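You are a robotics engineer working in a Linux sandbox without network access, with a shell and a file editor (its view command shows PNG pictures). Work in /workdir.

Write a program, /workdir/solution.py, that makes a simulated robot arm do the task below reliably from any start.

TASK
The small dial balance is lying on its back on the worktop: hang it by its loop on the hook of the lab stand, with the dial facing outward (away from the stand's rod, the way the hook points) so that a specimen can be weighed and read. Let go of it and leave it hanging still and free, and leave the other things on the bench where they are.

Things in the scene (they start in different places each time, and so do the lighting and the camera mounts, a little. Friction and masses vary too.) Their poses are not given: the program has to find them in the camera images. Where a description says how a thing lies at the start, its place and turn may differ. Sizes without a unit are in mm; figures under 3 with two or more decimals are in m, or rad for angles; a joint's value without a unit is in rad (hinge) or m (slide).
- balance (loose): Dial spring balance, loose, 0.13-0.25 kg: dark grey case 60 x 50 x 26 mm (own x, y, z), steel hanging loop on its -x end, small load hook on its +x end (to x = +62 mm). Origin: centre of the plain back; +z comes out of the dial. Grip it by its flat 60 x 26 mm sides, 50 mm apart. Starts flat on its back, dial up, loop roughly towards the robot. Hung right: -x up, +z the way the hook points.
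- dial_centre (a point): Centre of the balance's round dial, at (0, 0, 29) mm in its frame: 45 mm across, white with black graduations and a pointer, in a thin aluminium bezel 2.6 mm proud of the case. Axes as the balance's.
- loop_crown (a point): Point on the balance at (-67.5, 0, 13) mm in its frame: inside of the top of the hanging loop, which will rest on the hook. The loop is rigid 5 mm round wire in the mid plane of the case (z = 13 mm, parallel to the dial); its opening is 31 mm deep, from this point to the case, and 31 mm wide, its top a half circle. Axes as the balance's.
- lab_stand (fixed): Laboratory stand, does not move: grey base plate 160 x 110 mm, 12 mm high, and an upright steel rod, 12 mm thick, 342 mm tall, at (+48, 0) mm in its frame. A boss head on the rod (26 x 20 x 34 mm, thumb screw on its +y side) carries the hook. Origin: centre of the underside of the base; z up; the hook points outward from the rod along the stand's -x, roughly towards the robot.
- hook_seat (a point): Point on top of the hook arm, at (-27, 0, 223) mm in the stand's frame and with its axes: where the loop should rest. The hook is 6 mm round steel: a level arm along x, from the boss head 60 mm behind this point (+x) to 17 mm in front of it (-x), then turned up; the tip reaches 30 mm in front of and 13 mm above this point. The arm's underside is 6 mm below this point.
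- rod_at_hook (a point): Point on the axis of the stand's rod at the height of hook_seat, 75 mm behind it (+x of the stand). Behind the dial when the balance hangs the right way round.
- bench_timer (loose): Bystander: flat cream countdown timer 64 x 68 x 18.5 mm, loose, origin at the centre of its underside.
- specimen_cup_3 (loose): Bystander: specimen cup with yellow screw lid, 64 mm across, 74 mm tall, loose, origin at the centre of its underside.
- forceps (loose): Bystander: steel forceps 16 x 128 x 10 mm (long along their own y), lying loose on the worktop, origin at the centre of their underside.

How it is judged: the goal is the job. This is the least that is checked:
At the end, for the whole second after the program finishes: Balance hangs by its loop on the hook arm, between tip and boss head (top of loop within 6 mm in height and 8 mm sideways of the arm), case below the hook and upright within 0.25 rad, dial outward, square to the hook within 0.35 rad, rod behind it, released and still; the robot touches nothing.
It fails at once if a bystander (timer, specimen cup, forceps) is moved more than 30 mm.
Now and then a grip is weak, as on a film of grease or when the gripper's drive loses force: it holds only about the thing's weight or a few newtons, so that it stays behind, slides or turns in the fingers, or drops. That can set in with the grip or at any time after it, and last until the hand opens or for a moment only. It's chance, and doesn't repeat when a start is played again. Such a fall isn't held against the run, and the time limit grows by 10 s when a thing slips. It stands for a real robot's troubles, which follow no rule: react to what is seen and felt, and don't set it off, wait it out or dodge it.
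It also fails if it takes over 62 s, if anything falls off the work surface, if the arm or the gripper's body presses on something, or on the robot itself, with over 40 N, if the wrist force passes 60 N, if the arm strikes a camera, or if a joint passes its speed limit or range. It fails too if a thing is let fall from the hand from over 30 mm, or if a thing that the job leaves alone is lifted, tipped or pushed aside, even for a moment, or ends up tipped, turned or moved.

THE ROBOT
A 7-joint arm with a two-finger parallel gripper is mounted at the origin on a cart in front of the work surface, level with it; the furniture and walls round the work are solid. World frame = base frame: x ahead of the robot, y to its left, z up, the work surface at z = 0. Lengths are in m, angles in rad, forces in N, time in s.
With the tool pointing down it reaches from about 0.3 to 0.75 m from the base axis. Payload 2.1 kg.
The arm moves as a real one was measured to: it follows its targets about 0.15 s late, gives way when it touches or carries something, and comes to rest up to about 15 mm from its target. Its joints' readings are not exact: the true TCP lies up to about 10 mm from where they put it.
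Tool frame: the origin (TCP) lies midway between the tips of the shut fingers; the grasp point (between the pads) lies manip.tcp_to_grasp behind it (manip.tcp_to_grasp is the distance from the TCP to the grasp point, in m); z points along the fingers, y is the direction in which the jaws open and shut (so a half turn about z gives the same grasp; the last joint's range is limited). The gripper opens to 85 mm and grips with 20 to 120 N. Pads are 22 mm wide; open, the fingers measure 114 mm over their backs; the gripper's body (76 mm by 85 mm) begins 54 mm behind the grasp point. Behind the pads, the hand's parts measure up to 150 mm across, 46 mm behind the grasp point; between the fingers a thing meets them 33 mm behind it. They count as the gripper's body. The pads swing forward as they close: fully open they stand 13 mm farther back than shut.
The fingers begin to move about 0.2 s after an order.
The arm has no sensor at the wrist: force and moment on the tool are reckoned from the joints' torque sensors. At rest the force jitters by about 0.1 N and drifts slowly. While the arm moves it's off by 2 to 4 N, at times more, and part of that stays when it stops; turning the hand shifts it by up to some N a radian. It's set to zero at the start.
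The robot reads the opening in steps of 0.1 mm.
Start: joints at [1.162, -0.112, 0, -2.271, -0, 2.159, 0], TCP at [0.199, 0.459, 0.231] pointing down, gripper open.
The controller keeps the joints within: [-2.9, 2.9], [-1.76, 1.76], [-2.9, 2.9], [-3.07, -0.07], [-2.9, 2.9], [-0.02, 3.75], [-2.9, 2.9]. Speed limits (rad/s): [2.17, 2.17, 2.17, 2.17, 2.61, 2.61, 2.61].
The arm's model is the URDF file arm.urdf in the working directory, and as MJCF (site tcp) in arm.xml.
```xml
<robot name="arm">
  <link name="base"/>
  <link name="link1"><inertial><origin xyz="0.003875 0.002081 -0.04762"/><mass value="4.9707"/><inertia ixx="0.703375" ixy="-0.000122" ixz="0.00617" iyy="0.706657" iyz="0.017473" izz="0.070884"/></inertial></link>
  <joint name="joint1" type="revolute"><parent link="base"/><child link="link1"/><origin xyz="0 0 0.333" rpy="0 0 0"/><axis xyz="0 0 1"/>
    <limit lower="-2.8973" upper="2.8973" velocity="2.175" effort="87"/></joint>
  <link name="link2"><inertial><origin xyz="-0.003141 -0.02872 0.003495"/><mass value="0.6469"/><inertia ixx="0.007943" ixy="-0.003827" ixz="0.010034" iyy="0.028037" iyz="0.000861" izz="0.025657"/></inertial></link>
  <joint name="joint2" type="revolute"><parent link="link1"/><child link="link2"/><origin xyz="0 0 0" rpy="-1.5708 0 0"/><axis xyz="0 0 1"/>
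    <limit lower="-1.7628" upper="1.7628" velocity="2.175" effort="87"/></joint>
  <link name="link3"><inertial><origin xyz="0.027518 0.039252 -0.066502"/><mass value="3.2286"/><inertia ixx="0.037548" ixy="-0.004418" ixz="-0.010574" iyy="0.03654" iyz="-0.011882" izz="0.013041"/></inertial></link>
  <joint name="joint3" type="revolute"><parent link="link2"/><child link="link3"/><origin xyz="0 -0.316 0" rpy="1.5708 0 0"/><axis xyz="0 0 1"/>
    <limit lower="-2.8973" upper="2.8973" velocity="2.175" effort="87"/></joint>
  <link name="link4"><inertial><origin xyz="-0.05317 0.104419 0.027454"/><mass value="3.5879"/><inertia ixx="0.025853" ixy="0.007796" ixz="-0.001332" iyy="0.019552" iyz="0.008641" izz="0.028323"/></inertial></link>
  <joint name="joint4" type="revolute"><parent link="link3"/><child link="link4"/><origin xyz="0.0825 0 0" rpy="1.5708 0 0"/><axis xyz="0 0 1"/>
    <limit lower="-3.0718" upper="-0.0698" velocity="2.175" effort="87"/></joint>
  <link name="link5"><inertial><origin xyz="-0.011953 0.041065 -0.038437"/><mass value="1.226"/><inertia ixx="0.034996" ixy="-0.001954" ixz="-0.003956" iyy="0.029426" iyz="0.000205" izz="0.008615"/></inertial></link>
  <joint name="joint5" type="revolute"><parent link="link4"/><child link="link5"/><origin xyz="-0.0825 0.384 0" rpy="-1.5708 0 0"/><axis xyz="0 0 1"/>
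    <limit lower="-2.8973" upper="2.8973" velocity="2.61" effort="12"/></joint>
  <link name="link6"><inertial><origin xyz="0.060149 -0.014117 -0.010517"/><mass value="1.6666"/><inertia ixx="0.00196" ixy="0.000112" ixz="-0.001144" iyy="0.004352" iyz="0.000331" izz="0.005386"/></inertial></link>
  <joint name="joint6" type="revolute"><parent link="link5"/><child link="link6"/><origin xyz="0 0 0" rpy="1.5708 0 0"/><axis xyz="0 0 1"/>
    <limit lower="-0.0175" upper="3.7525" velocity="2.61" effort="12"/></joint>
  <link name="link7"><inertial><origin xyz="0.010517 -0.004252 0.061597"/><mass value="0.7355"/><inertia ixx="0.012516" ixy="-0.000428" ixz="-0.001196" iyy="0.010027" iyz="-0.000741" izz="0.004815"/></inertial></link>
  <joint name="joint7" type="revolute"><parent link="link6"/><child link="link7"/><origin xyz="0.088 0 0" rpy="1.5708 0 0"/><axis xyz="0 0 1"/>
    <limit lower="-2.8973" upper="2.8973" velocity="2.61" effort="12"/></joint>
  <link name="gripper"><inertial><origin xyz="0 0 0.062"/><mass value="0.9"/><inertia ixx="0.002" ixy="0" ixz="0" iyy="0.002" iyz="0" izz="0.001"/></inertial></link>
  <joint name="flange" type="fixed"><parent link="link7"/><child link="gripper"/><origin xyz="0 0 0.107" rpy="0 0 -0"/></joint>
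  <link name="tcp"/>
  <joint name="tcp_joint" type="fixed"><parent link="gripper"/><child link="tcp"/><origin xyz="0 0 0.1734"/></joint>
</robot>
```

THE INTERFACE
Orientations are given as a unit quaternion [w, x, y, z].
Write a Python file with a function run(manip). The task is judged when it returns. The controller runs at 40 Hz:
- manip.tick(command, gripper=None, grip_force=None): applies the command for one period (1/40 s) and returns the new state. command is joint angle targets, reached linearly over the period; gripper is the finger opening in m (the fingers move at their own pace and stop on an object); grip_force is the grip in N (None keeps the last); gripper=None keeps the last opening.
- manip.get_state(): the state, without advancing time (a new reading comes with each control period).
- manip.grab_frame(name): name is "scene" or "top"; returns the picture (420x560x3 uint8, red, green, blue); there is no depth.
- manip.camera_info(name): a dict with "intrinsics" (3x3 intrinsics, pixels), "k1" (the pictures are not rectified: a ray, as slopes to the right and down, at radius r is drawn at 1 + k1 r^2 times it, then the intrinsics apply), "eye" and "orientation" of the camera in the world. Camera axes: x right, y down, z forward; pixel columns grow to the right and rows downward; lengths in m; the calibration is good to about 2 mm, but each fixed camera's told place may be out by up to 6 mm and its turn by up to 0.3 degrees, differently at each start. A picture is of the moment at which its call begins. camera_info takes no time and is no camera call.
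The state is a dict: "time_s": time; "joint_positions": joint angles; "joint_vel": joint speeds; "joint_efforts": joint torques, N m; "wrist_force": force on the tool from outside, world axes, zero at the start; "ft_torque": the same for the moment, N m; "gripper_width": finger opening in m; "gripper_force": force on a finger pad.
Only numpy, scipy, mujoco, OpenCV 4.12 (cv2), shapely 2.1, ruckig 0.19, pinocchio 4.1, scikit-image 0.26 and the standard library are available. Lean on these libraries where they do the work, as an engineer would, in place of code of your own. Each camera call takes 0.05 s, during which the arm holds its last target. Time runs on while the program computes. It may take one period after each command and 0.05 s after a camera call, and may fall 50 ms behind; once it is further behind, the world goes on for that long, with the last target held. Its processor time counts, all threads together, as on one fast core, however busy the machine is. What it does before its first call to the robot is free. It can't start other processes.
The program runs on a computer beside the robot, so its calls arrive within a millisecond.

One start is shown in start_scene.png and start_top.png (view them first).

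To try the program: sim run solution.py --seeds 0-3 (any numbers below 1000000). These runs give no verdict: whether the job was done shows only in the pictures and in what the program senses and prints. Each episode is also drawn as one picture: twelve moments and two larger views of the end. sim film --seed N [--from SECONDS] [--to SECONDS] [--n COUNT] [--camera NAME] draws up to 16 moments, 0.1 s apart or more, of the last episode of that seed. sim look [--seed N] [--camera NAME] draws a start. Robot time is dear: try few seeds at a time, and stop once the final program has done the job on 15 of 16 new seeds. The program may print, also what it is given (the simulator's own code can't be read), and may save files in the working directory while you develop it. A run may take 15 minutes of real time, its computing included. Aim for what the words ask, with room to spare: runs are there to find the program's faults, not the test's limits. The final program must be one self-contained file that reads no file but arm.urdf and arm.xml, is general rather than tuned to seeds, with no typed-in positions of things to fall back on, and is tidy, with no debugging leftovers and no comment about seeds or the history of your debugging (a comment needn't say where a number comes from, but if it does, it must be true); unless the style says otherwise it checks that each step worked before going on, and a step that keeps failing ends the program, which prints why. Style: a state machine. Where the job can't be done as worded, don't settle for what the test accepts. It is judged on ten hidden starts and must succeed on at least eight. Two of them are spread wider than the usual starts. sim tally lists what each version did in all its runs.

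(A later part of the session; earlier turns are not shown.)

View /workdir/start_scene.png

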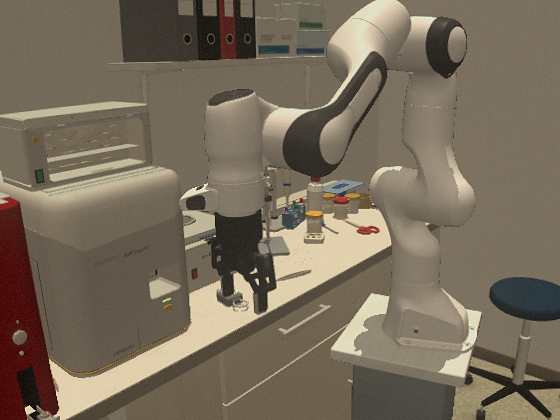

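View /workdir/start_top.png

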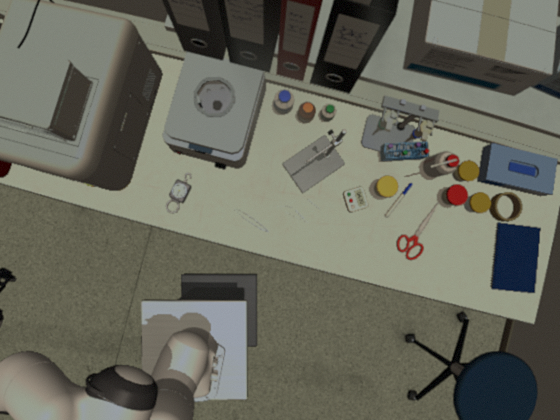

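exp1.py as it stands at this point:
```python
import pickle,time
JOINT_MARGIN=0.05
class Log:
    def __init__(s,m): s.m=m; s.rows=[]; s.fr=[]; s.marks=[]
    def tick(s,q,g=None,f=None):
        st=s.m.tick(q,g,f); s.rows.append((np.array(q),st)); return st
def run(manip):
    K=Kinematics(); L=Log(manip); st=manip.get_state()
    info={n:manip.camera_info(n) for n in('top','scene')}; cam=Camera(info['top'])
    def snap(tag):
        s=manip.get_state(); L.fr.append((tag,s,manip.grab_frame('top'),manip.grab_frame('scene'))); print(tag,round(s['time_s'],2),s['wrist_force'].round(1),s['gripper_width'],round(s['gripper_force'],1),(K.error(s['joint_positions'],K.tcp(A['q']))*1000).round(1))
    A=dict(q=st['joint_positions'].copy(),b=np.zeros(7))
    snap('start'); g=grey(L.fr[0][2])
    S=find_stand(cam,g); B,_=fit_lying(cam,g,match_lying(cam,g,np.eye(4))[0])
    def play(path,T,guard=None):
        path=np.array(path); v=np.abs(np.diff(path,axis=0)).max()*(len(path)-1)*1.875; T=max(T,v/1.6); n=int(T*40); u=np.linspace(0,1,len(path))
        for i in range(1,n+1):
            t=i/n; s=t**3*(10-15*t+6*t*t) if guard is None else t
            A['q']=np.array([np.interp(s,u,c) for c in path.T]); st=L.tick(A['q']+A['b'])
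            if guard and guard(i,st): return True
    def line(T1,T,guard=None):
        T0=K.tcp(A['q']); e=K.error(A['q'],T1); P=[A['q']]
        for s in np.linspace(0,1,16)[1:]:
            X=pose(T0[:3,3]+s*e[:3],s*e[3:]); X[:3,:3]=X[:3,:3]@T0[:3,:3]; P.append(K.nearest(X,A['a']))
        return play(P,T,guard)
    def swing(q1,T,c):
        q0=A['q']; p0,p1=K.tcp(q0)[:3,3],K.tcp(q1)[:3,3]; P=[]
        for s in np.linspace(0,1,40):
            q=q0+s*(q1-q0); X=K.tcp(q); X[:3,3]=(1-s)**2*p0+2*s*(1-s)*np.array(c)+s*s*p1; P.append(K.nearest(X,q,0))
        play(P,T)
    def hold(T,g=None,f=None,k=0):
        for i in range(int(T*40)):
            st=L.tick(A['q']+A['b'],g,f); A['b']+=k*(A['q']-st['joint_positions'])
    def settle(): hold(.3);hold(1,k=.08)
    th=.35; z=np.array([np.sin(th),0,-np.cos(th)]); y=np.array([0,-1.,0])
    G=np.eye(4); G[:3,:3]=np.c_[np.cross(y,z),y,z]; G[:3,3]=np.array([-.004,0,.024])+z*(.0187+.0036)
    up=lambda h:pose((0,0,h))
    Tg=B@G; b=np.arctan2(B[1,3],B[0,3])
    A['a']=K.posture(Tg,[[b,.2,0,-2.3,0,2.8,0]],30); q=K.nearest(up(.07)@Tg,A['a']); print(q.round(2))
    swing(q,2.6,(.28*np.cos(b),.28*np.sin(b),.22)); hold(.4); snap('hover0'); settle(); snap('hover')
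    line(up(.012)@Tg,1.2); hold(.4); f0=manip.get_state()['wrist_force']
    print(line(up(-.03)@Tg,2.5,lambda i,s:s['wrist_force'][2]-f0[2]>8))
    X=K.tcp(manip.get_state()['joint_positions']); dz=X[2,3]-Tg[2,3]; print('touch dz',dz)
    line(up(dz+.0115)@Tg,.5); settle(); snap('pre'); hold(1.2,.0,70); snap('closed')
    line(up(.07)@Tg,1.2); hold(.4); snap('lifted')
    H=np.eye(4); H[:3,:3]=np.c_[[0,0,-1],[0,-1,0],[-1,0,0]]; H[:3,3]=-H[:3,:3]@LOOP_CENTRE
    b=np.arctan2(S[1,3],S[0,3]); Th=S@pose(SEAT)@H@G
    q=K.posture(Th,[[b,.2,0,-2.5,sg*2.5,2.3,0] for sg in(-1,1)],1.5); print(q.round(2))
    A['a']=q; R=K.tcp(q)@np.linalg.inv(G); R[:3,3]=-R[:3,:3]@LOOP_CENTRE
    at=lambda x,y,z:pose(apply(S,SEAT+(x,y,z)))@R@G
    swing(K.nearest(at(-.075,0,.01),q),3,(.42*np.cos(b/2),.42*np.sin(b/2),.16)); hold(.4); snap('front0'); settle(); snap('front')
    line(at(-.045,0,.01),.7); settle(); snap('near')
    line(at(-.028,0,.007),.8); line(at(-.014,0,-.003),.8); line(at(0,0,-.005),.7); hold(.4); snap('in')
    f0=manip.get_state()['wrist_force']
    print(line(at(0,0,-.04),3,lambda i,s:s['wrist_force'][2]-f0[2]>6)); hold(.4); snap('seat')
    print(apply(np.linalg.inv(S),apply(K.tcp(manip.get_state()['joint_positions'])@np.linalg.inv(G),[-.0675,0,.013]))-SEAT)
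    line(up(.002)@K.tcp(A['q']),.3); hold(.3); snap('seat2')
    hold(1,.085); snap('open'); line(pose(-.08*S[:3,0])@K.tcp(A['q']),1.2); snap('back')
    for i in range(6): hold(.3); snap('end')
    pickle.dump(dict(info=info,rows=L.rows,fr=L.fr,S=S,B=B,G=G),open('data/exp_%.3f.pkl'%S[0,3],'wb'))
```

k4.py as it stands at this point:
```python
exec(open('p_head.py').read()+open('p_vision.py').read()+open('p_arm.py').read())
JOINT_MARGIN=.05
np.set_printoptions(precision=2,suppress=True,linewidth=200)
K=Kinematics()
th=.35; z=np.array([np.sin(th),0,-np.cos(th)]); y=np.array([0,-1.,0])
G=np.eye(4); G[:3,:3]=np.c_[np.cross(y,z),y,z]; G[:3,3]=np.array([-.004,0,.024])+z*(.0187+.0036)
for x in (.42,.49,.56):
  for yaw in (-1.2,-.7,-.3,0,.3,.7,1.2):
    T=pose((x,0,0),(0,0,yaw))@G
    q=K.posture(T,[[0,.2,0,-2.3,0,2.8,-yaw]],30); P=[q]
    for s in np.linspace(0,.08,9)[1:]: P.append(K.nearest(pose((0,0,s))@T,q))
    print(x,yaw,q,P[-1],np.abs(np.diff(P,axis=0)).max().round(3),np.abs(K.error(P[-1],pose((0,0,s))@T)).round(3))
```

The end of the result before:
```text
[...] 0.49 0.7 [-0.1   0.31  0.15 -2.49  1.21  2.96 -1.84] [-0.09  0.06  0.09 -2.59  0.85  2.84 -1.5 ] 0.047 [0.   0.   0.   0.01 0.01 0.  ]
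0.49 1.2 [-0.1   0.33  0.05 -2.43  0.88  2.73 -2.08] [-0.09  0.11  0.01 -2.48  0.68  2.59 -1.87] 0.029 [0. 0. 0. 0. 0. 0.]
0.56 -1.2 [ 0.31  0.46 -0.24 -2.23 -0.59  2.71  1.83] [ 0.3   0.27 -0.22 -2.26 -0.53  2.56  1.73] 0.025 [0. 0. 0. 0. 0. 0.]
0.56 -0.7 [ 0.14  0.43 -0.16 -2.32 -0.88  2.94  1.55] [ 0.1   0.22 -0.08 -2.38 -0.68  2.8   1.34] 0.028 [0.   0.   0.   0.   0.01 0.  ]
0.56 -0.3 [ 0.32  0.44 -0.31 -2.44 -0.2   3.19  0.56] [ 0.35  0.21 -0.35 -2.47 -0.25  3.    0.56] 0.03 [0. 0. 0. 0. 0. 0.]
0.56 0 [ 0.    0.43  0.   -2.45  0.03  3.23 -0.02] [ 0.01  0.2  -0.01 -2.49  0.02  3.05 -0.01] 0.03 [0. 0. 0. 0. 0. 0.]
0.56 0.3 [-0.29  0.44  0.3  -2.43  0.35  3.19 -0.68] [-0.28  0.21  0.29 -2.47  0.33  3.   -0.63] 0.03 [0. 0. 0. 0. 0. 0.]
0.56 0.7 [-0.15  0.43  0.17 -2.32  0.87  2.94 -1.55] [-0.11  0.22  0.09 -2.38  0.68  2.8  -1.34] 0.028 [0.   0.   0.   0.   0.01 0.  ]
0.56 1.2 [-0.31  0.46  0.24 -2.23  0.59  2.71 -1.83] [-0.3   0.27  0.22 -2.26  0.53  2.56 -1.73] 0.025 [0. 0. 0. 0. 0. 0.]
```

```bash
cd /workdir; sed -i 's/1e-5/1e-4/g; s/range(12)/range(4)/' p_arm.py; sed -i 's/K.nearest(pose((0,0,s))@T,q)/K.nearest(pose((0,0,s))@T,P[-1])/' k4.py; python3 k4.py
python3 - <<'E'
s=open('exp1.py').read()
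s=s.replace("K.nearest(X,A['a'])","K.nearest(X,P[-1])")
s=s.replace("q=K.nearest(up(.07)@Tg,A['a'])","lad=[A['a']]\n    for h in np.linspace(0,.07,15)[1:]: lad.append(K.nearest(up(h)@Tg,lad[-1]))\n    q=lad[-1]")
s=s.replace("line(up(.012)@Tg,1.2)","play(lad[:1:-1],1.2)")
s=s.replace("    swing(K.nearest(at(-.075,0,.01),q),3","    for x in np.linspace(0,1,9): q=K.nearest(at(-.075*x,0,.01*x),q)\n    swing(q,3")
open('exp1.py','w').write(s)
E
cat p_head.py p_vision.py p_arm.py exp1.py > e.py; sim run e.py --seeds 2
```

```text
0.42 -1.2 [ 0.08  0.21 -0.04 -2.63 -1.05  2.77  2.24] [ 0.09 -0.06  0.   -2.7  -0.75  2.63  1.95] 0.043 [0.   0.   0.   0.01 0.01 0.  ]
0.42 -0.7 [-0.06  0.2  -0.02 -2.64 -1.53  2.94  2.13] [-0.03 -0.1  -0.01 -2.8  -1.05  2.88  1.67] 0.084 [0.   0.   0.   0.01 0.04 0.  ]
0.42 -0.3 [ 0.86  0.36 -0.88 -2.84 -0.53  3.45  0.88] [ 0.86 -0.16 -1.02 -2.82 -0.98  2.96  1.06] 0.131 [0.   0.   0.   0.03 0.04 0.01]
0.42 0 [ 0.02  0.25 -0.03 -2.88 -0.03  3.48  0.02] [ 0.02 -0.11 -0.03 -2.94 -0.03  3.19  0.02] 0.045 [0.   0.   0.   0.   0.01 0.  ]
0.42 0.3 [-0.88  0.37  0.92 -2.83  0.61  3.46 -0.96] [-0.9  -0.17  1.07 -2.81  1.04  2.95 -1.12] 0.117 [0.   0.   0.   0.03 0.03 0.01]
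0.42 0.7 [ 0.06  0.2   0.02 -2.64  1.53  2.94 -2.13] [ 0.03 -0.1   0.   -2.8   1.05  2.88 -1.67] 0.084 [0.   0.   0.   0.01 0.04 0.  ]
0.42 1.2 [-0.15  0.21  0.11 -2.63  1.03  2.78 -2.23] [-0.16 -0.06  0.07 -2.7   0.75  2.62 -1.96] 0.04 [0.   0.   0.   0.01 0.01 0.  ]
0.49 -1.2 [ 0.14  0.33 -0.09 -2.43 -0.86  2.74  2.06] [ 0.12  0.11 -0.04 -2.48 -0.68  2.59  1.87] 0.029 [0.   0.   0.   0.   0.01 0.  ]
0.49 -0.7 [ 0.09  0.31 -0.15 -2.49 -1.21  2.96  1.84] [ 0.06  0.06 -0.06 -2.59 -0.88  2.84  1.52] 0.054 [0.   0.   0.   0.01 0.02 0.  ]
0.49 -0.3 [ 0.03  0.34 -0.19 -2.46 -1.53  3.15  1.7 ] [-0.01  0.07 -0.12 -2.63 -1.16  3.07  1.32] 0.085 [0.   0.   0.   0.02 0.07 0.01]
0.49 0 [-0.02  0.33  0.03 -2.67  0.06  3.35 -0.06] [-0.01  0.05  0.02 -2.72  0.06  3.13 -0.05] 0.035 [0.   0.   0.   0.01 0.   0.  ]
0.49 0.3 [-0.03  0.34  0.18 -2.46  1.53  3.15 -1.7 ] [ 0.01  0.07  0.11 -2.63  1.16  3.07 -1.32] 0.085 [0.   0.   0.   0.02 0.07 0.01]
0.49 0.7 [-0.1   0.31  0.15 -2.49  1.21  2.96 -1.84] [-0.06  0.06  0.07 -2.59  0.88  2.84 -1.52] 0.054 [0.   0.   0.   0.01 0.02 0.  ]
0.49 1.2 [-0.1   0.33  0.05 -2.43  0.88  2.73 -2.08] [-0.08  0.11 -0.01 -2.48  0.69  2.59 -1.88] 0.029 [0.   0.   0.   0.   0.01 0.  ]
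0.56 -1.2 [ 0.31  0.46 -0.24 -2.23 -0.59  2.71  1.83] [ 0.3   0.27 -0.21 -2.26 -0.53  2.56  1.74] 0.026 [0. 0. 0. 0. 0. 0.]
0.56 -0.7 [ 0.14  0.43 -0.16 -2.32 -0.88  2.94  1.55] [ 0.08  0.22 -0.07 -2.38 -0.7   2.8   1.36] 0.029 [0.   0.   0.   0.01 0.01 0.  ]
0.56 -0.3 [ 0.32  0.44 -0.31 -2.44 -0.2   3.19  0.56] [ 0.36  0.21 -0.36 -2.47 -0.24  3.01  0.55] 0.03 [0. 0. 0. 0. 0. 0.]
0.56 0 [ 0.    0.43  0.   -2.45  0.03  3.23 -0.02] [ 0.01  0.2  -0.01 -2.49  0.02  3.05 -0.02] 0.029 [0. 0. 0. 0. 0. 0.]
0.56 0.3 [-0.29  0.44  0.3  -2.43  0.35  3.19 -0.68] [-0.28  0.21  0.29 -2.47  0.34  3.   -0.64] 0.03 [0. 0. 0. 0. 0. 0.]
0.56 0.7 [-0.15  0.43  0.17 -2.32  0.87  2.94 -1.55] [-0.09  0.22  0.08 -2.38  0.69  2.8  -1.35] 0.028 [0.   0.   0.   0.01 0.01 0.  ]
0.56 1.2 [-0.31  0.46  0.24 -2.23  0.59  2.71 -1.83] [-0.3   0.27  0.21 -2.26  0.53  2.56 -1.74] 0.026 [0. 0. 0. 0. 0. 0.]
seed 2: ran (33.41 s, 1.41 s of it while the program computed)
  peaks (forces smoothed over 0.04 s; joint_speed as a share of its limit): {'wrist_N': 13.75, 'joint_speed': 0.51}
  printed:
    start 0.0 [0. 0. 0.] 0.085344 0.0 [0. 0. 0. 0. 0. 0.]
    [ 0.27  0.1  -0.18 -2.7  -0.12  3.15  0.18]
    hover0 5.11 [-0.3 -1.6  0.6] 0.085344 0.0 [  6.8   0.9   0.9   4.7 -23.6  -5.4]
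    hover 6.51 [-1.5 -1.9  0.1] 0.085344 0.0 [-0.8 -0.1  0.5 -0.5  1.7  1. ]
    True
    touch dz -0.00997156286664384
    pre 11.46 [-1.5 -1.6  0.7] 0.085344 0.0 [ 1.3 -0.2 -0.9 -5.3 -0.9  7.6]
    closed 12.76 [-0.  -1.8 -2.2] 0.048944 71.4 [ 3.3  1.  -1.3 -2.2 -7.5  5.6]
    lifted 14.46 [ 0.  -0.5 -2.8] 0.048944 71.3 [  3.6   1.6   1.8  -4.  -10.2  10. ]
    [-0.34  0.26 -0.01 -2.32 -2.23  2.33 -0.47]
    front0 17.96 [-0.9  0.8 -2.7] 0.048944 71.5 [11.2  3.3 -9.4 -4.4 12.6 37.1]
    front 19.36 [-1.5  2.2 -2.4] 0.048944 71.6 [-2.   1.1  1.1 10.3 -8.4 -3. ]
    near 21.46 [-0.1  1.5 -2.5] 0.048944 71.5 [-0.5 -0.4  0.9 -3.9 -2.1 -2.8]
    in 24.26 [ 0.   2.1 -0. ] 0.048944 71.5 [ 0.3 -1.7 -2.3 10.2 -3.3 -2.1]
    True
    seat 26.51 [-3.2  1.7  6.4] 0.048944 72.2 [ -0.7  -1.9 -13.2   4.4   3.5 -10.4]
    [-0.00164835  0.00147519  0.00326514]
    seat2 27.21 [-3.7  1.4  6. ] 0.048944 72.2 [ -0.7  -1.9 -11.3   4.4   3.6 -10.4]
    open 28.31 [-0.1  1.4 -0.1] 0.085008 0.0 [ -1.1  -1.7  -3.1   0.6  -5.4 -10.1]
    back 29.61 [-0.1  1.  -0.4] 0.085008 0.0 [-12.9  -0.9   7.7 -21.6 -12.6 -39.3]
    end 30.01 [-0.5  0.2 -0.6] 0.085008 0.0 [-11.2  -1.    6.6 -19.2 -11.4 -37.2]
    end 30.41 [-0.5  0.1 -0.5] 0.085008 0.0 [-11.2  -1.    6.6 -19.2 -11.4 -37.2]
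    end 30.81 [-0.4 -0.1 -0.8] 0.085008 0.0 [-11.2  -1.    6.6 -19.2 -11.4 -37.2]
    end 31.21 [-0.5 -0.2 -0.7] 0.085008 0.0 [-11.2  -1.    6.6 -19.2 -11.4 -37.2]
    end 31.61 [-0.3 -0.1 -0.8] 0.085008 0.0 [-11.2  -1.    6.6 -19.2 -11.4 -37.2]
    end 32.01 [-0.3  0.  -0.7] 0.085008 0.0 [-11.2  -1.    6.6 -19.2 -11.4 -37.2]
seed 2 drawn, picture: /workdir/pics/film_19_2.png
1 run
```

View /workdir/pics/film_19_2.png

```bash
cd /workdir; python3 -c "import matplotlib; print(matplotlib.__version__)"; cat > v.py <<'E'
exec(open('p_head.py').read()+open('p_vision.py').read()+open('p_arm.py').read())
import pickle,glob,sys
JOINT_MARGIN=.05;K=Kinematics()
d=pickle.load(open(sys.argv[1],'rb')); cams=[Camera(d['info'][n]) for n in('top','scene')]
rows=[[],[]]
for tag,s,*ims in d['fr']:
    if tag not in('lifted','front','near','in','back','end') or len(rows[0])>=6: continue
    T=K.tcp(s['joint_positions'])@np.linalg.inv(d['G'])
    c=T[:3,3] if tag not in('back','end') else apply(d['S'],SEAT-(0,0,.06))
    for r,cam,im in zip(rows,cams,ims):
        o=cam.project(c).astype(int)-50
        r.append(cv2.resize(cv2.convertScaleAbs(im[o[1]:o[1]+100,o[0]:o[0]+100,::-1],alpha=1.3),None,fx=6,fy=6,interpolation=cv2.INTER_CUBIC))
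cv2.imwrite('a.png',np.vstack([np.hstack(r[i:i+3]) for i in (0,3) for r in rows]))
E
python3 v.py data/exp_*.pkl
```

View /workdir/a.png

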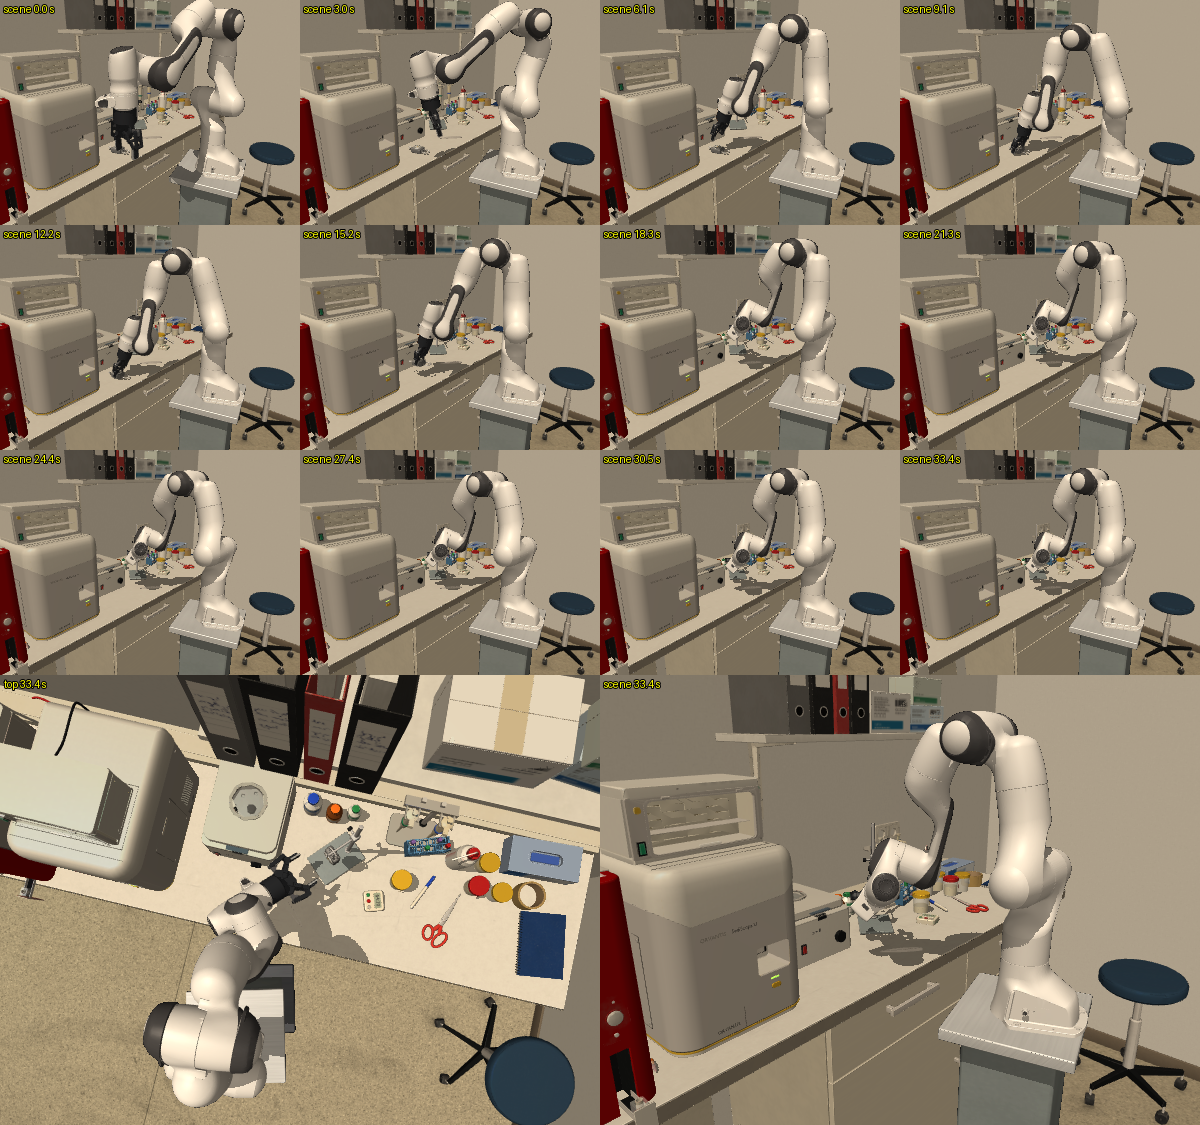

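```text
Traceback (most recent call last):
  File "<string>", line 1, in <module>
    import matplotlib; print(matplotlib.__version__)
    ^^^^^^^^^^^^^^^^^
ModuleNotFoundError: No module named 'matplotlib'
```

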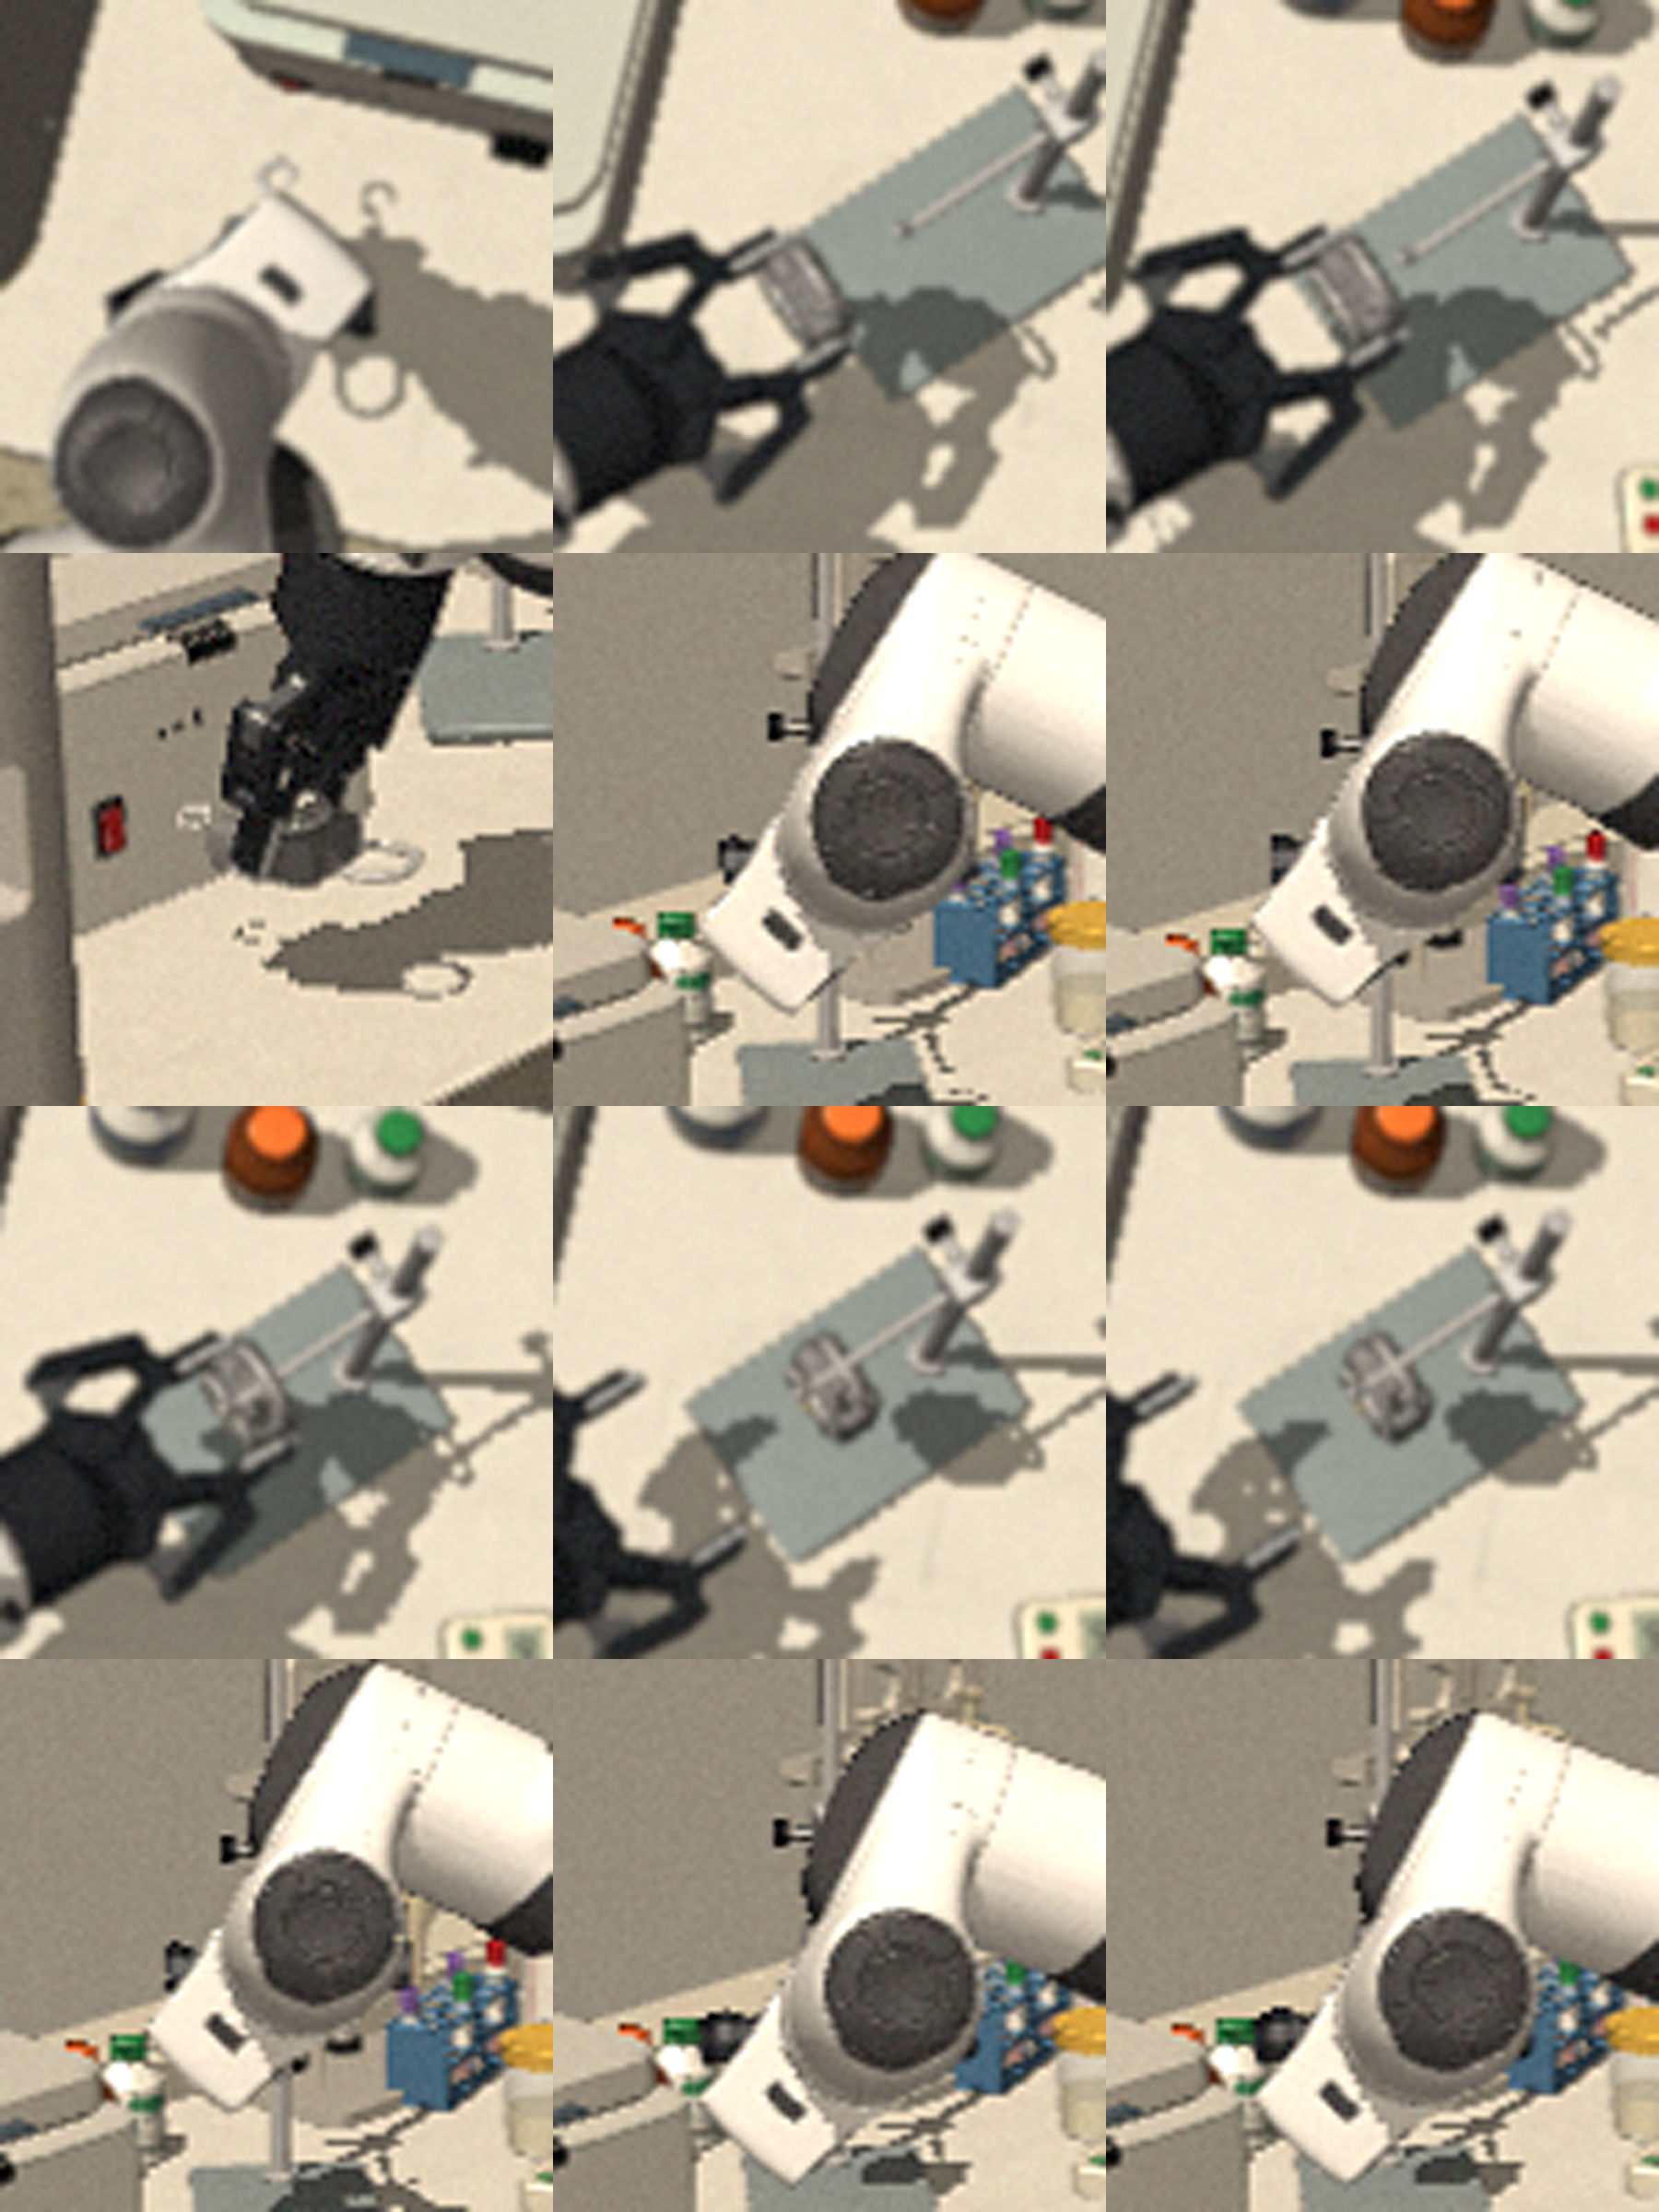

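```bash
cd /workdir; cat > pl.py <<'E'
import numpy as np,cv2
def plot(t,panels,name='b.png',W=1800,H=260):
    out=[]
    for title,Y in panels:
        Y=np.array(Y,float).reshape(len(t),-1); a=np.full((H,W,3),255,np.uint8); lo,hi=Y.min(),Y.max()+1e-9
        X=lambda x:((x-t[0])/(t[-1]-t[0])*(W-60)+50); Yp=lambda y:(H-15-(y-lo)/(hi-lo)*(H-30))
        for s in range(int(t[0])+1,int(t[-1])+1): cv2.line(a,(int(X(s)),0),(int(X(s)),H),(225,)*3); cv2.putText(a,str(s),(int(X(s)),H-2),0,.4,(0,0,0))
        st=10**np.floor(np.log10(hi-lo)); st=st/5 if (hi-lo)/st<2.2 else st/2 if (hi-lo)/st<5 else st
        for y in np.arange(np.ceil(lo/st)*st,hi,st): cv2.line(a,(45,int(Yp(y))),(W,int(Yp(y))),(225,)*3); cv2.putText(a,'%.3g'%round(y,6),(0,int(Yp(y))),0,.4,(0,0,0))
        for c,y in zip([(0,0,255),(0,160,0),(255,0,0),(0,0,0)],Y.T): cv2.polylines(a,[np.c_[X(t),Yp(y)].astype(np.int32)],False,c,1,cv2.LINE_AA)
        cv2.putText(a,title,(60,14),0,.5,(0,0,0)); out.append(a)
    cv2.imwrite(name,np.vstack(out))
E
cat > v2.py <<'E'
exec(open('p_head.py').read()+open('p_vision.py').read()+open('p_arm.py').read())
import pickle,sys
from pl import plot
JOINT_MARGIN=.05;K=Kinematics()
d=pickle.load(open(sys.argv[1],'rb')); r=d['rows']; t=np.array([s['time_s'] for q,s in r])
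P=np.array([K.tcp(s['joint_positions'])[:3,3] for q,s in r]);C=np.array([K.tcp(q)[:3,3] for q,s in r])
plot(t,[('F',[s['wrist_force'] for q,s in r]),('M',[s['ft_torque'] for q,s in r]),('err',np.clip((P-C)*1e3,-30,30)),('z',np.c_[P[:,2],C[:,2]]),('grip',[(s['gripper_width']*1e3,s['gripper_force']) for q,s in r])],H=300)
E
python3 v2.py data/exp_*.pkl
```

View /workdir/b.png

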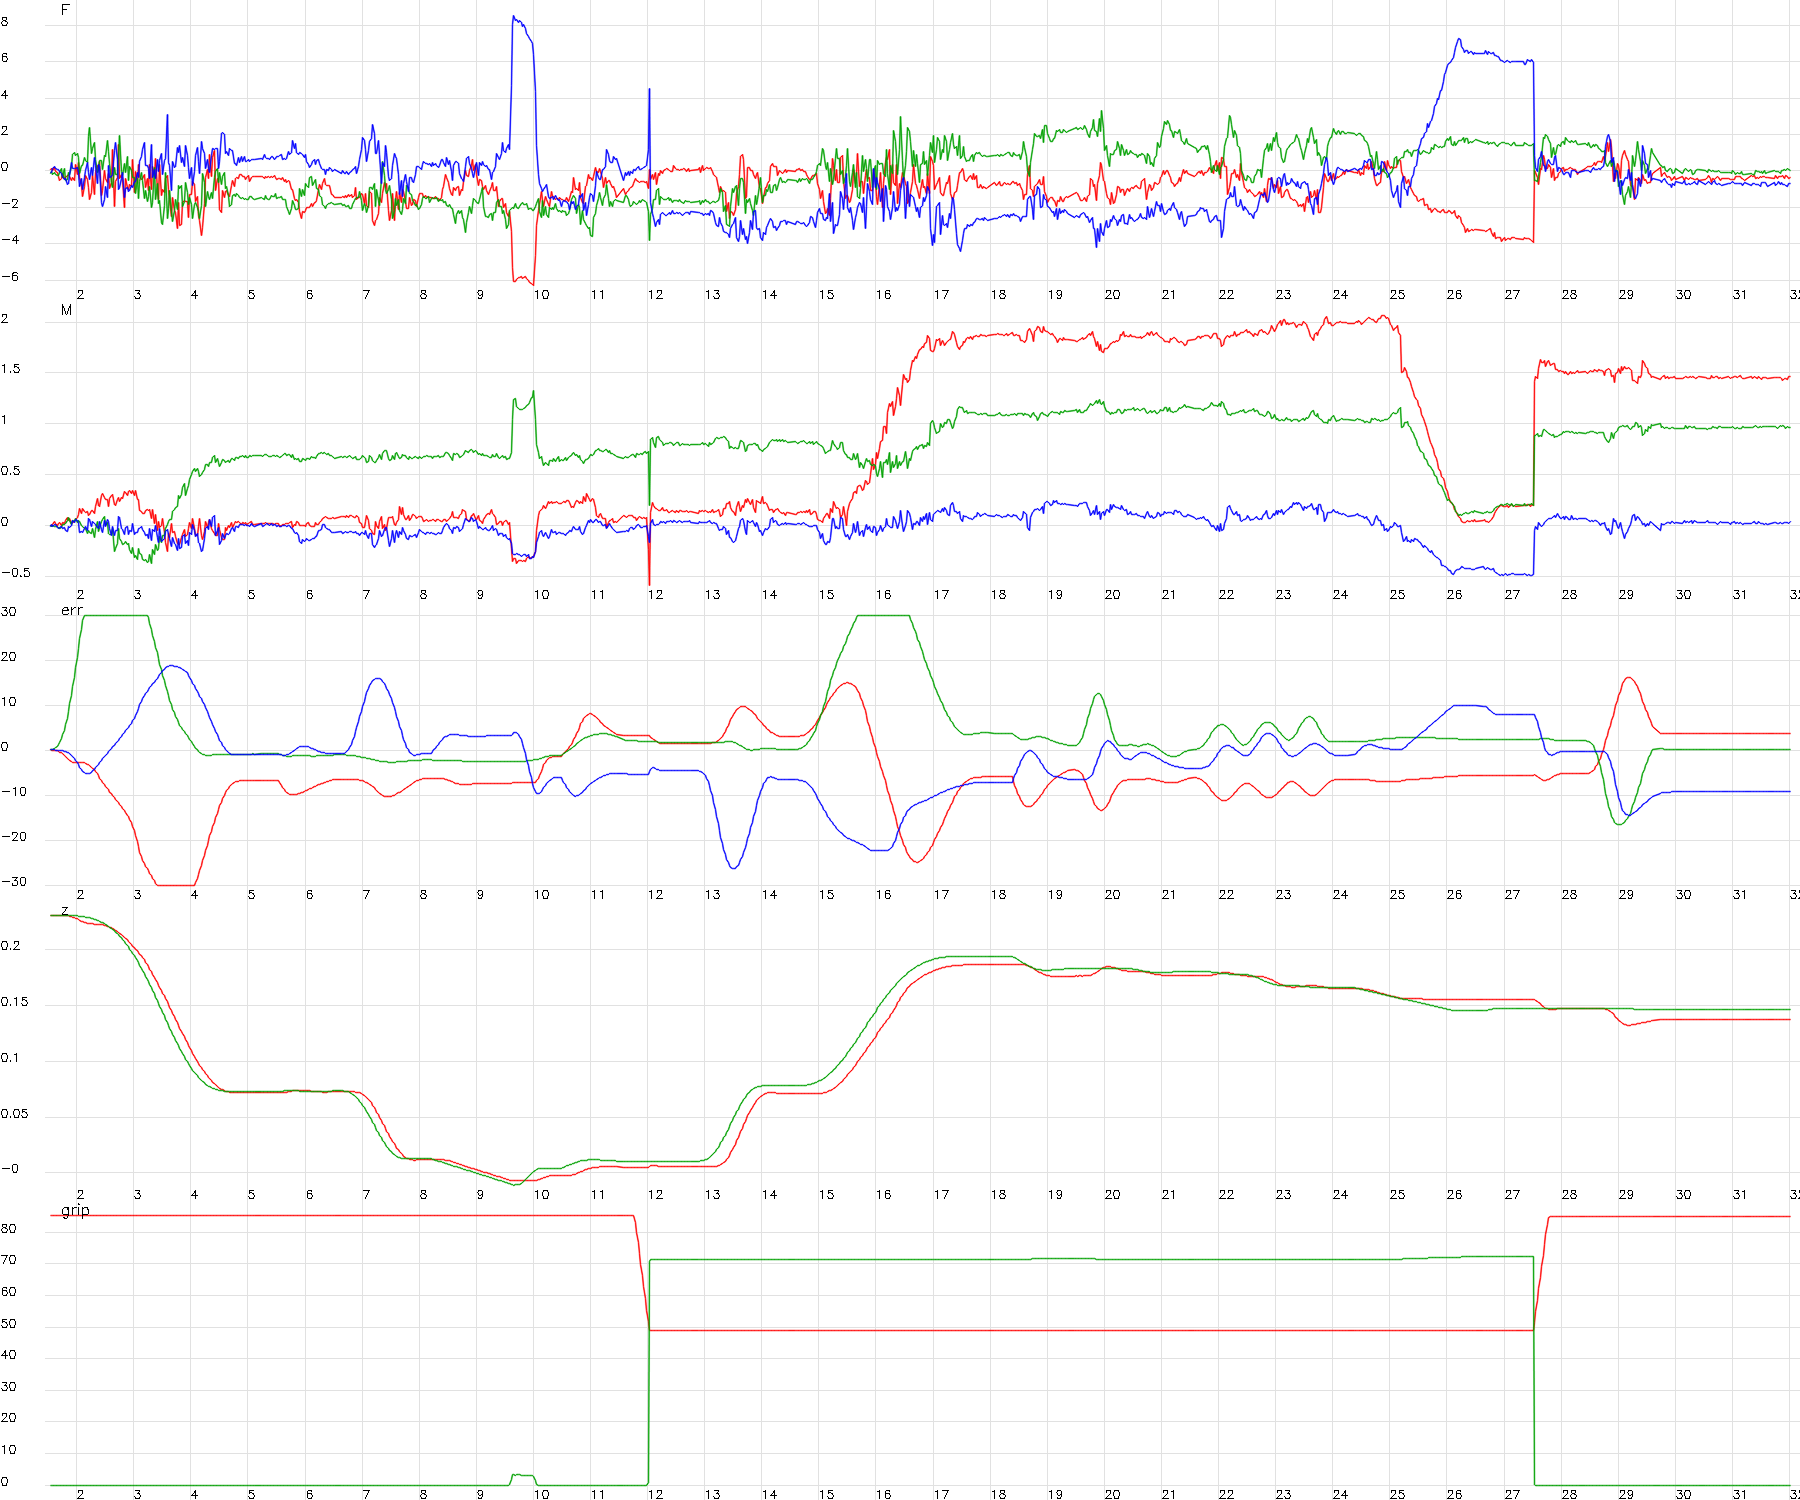

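```bash
cd /workdir; cat > v3.py <<'E'
import pickle,sys,numpy as np
from pl import plot
d=pickle.load(open(sys.argv[1],'rb')); r=d['rows']; t=np.array([s['time_s'] for q,s in r])
C=np.array([q for q,s in r]);Q=np.array([s['joint_positions'] for q,s in r]);V=np.gradient(Q,t,axis=0)
P=[]
for j in range(7):
    m=np.abs(V[:,j])>.01; m&=~((t>25)&(t<28))
    A=np.c_[V[:,j],np.sign(V[:,j]),np.ones(len(t)),np.gradient(V[:,j],t)]; x=np.linalg.lstsq(A[m],(C-Q)[m,j],rcond=None)[0]; print(j,x.round(4),np.std((A@x-(C-Q)[:,j])[m]).round(4))
    P.append((str(j),np.c_[np.clip((C-Q)[:,j]-x[0]*V[:,j]-x[3]*A[:,3],-.04,.04),np.clip(V[:,j],-.05,.05)*.1]))
plot(t,P,H=200)
E
python3 v3.py data/exp_*.pkl
```

View /workdir/b.png

```text
0 [ 0.1305  0.0176 -0.0021  0.0089] 0.0071
1 [ 0.1794  0.02   -0.0088  0.0179] 0.007
2 [0.0858 0.016  0.0071 0.0125] 0.0121
3 [ 0.1722  0.0136 -0.0013  0.0198] 0.0064
4 [ 0.1658  0.0207 -0.0044  0.0115] 0.0068
5 [0.1658 0.0269 0.0056 0.0125] 0.0078
6 [0.2028 0.0193 0.0027 0.0133] 0.0098
```

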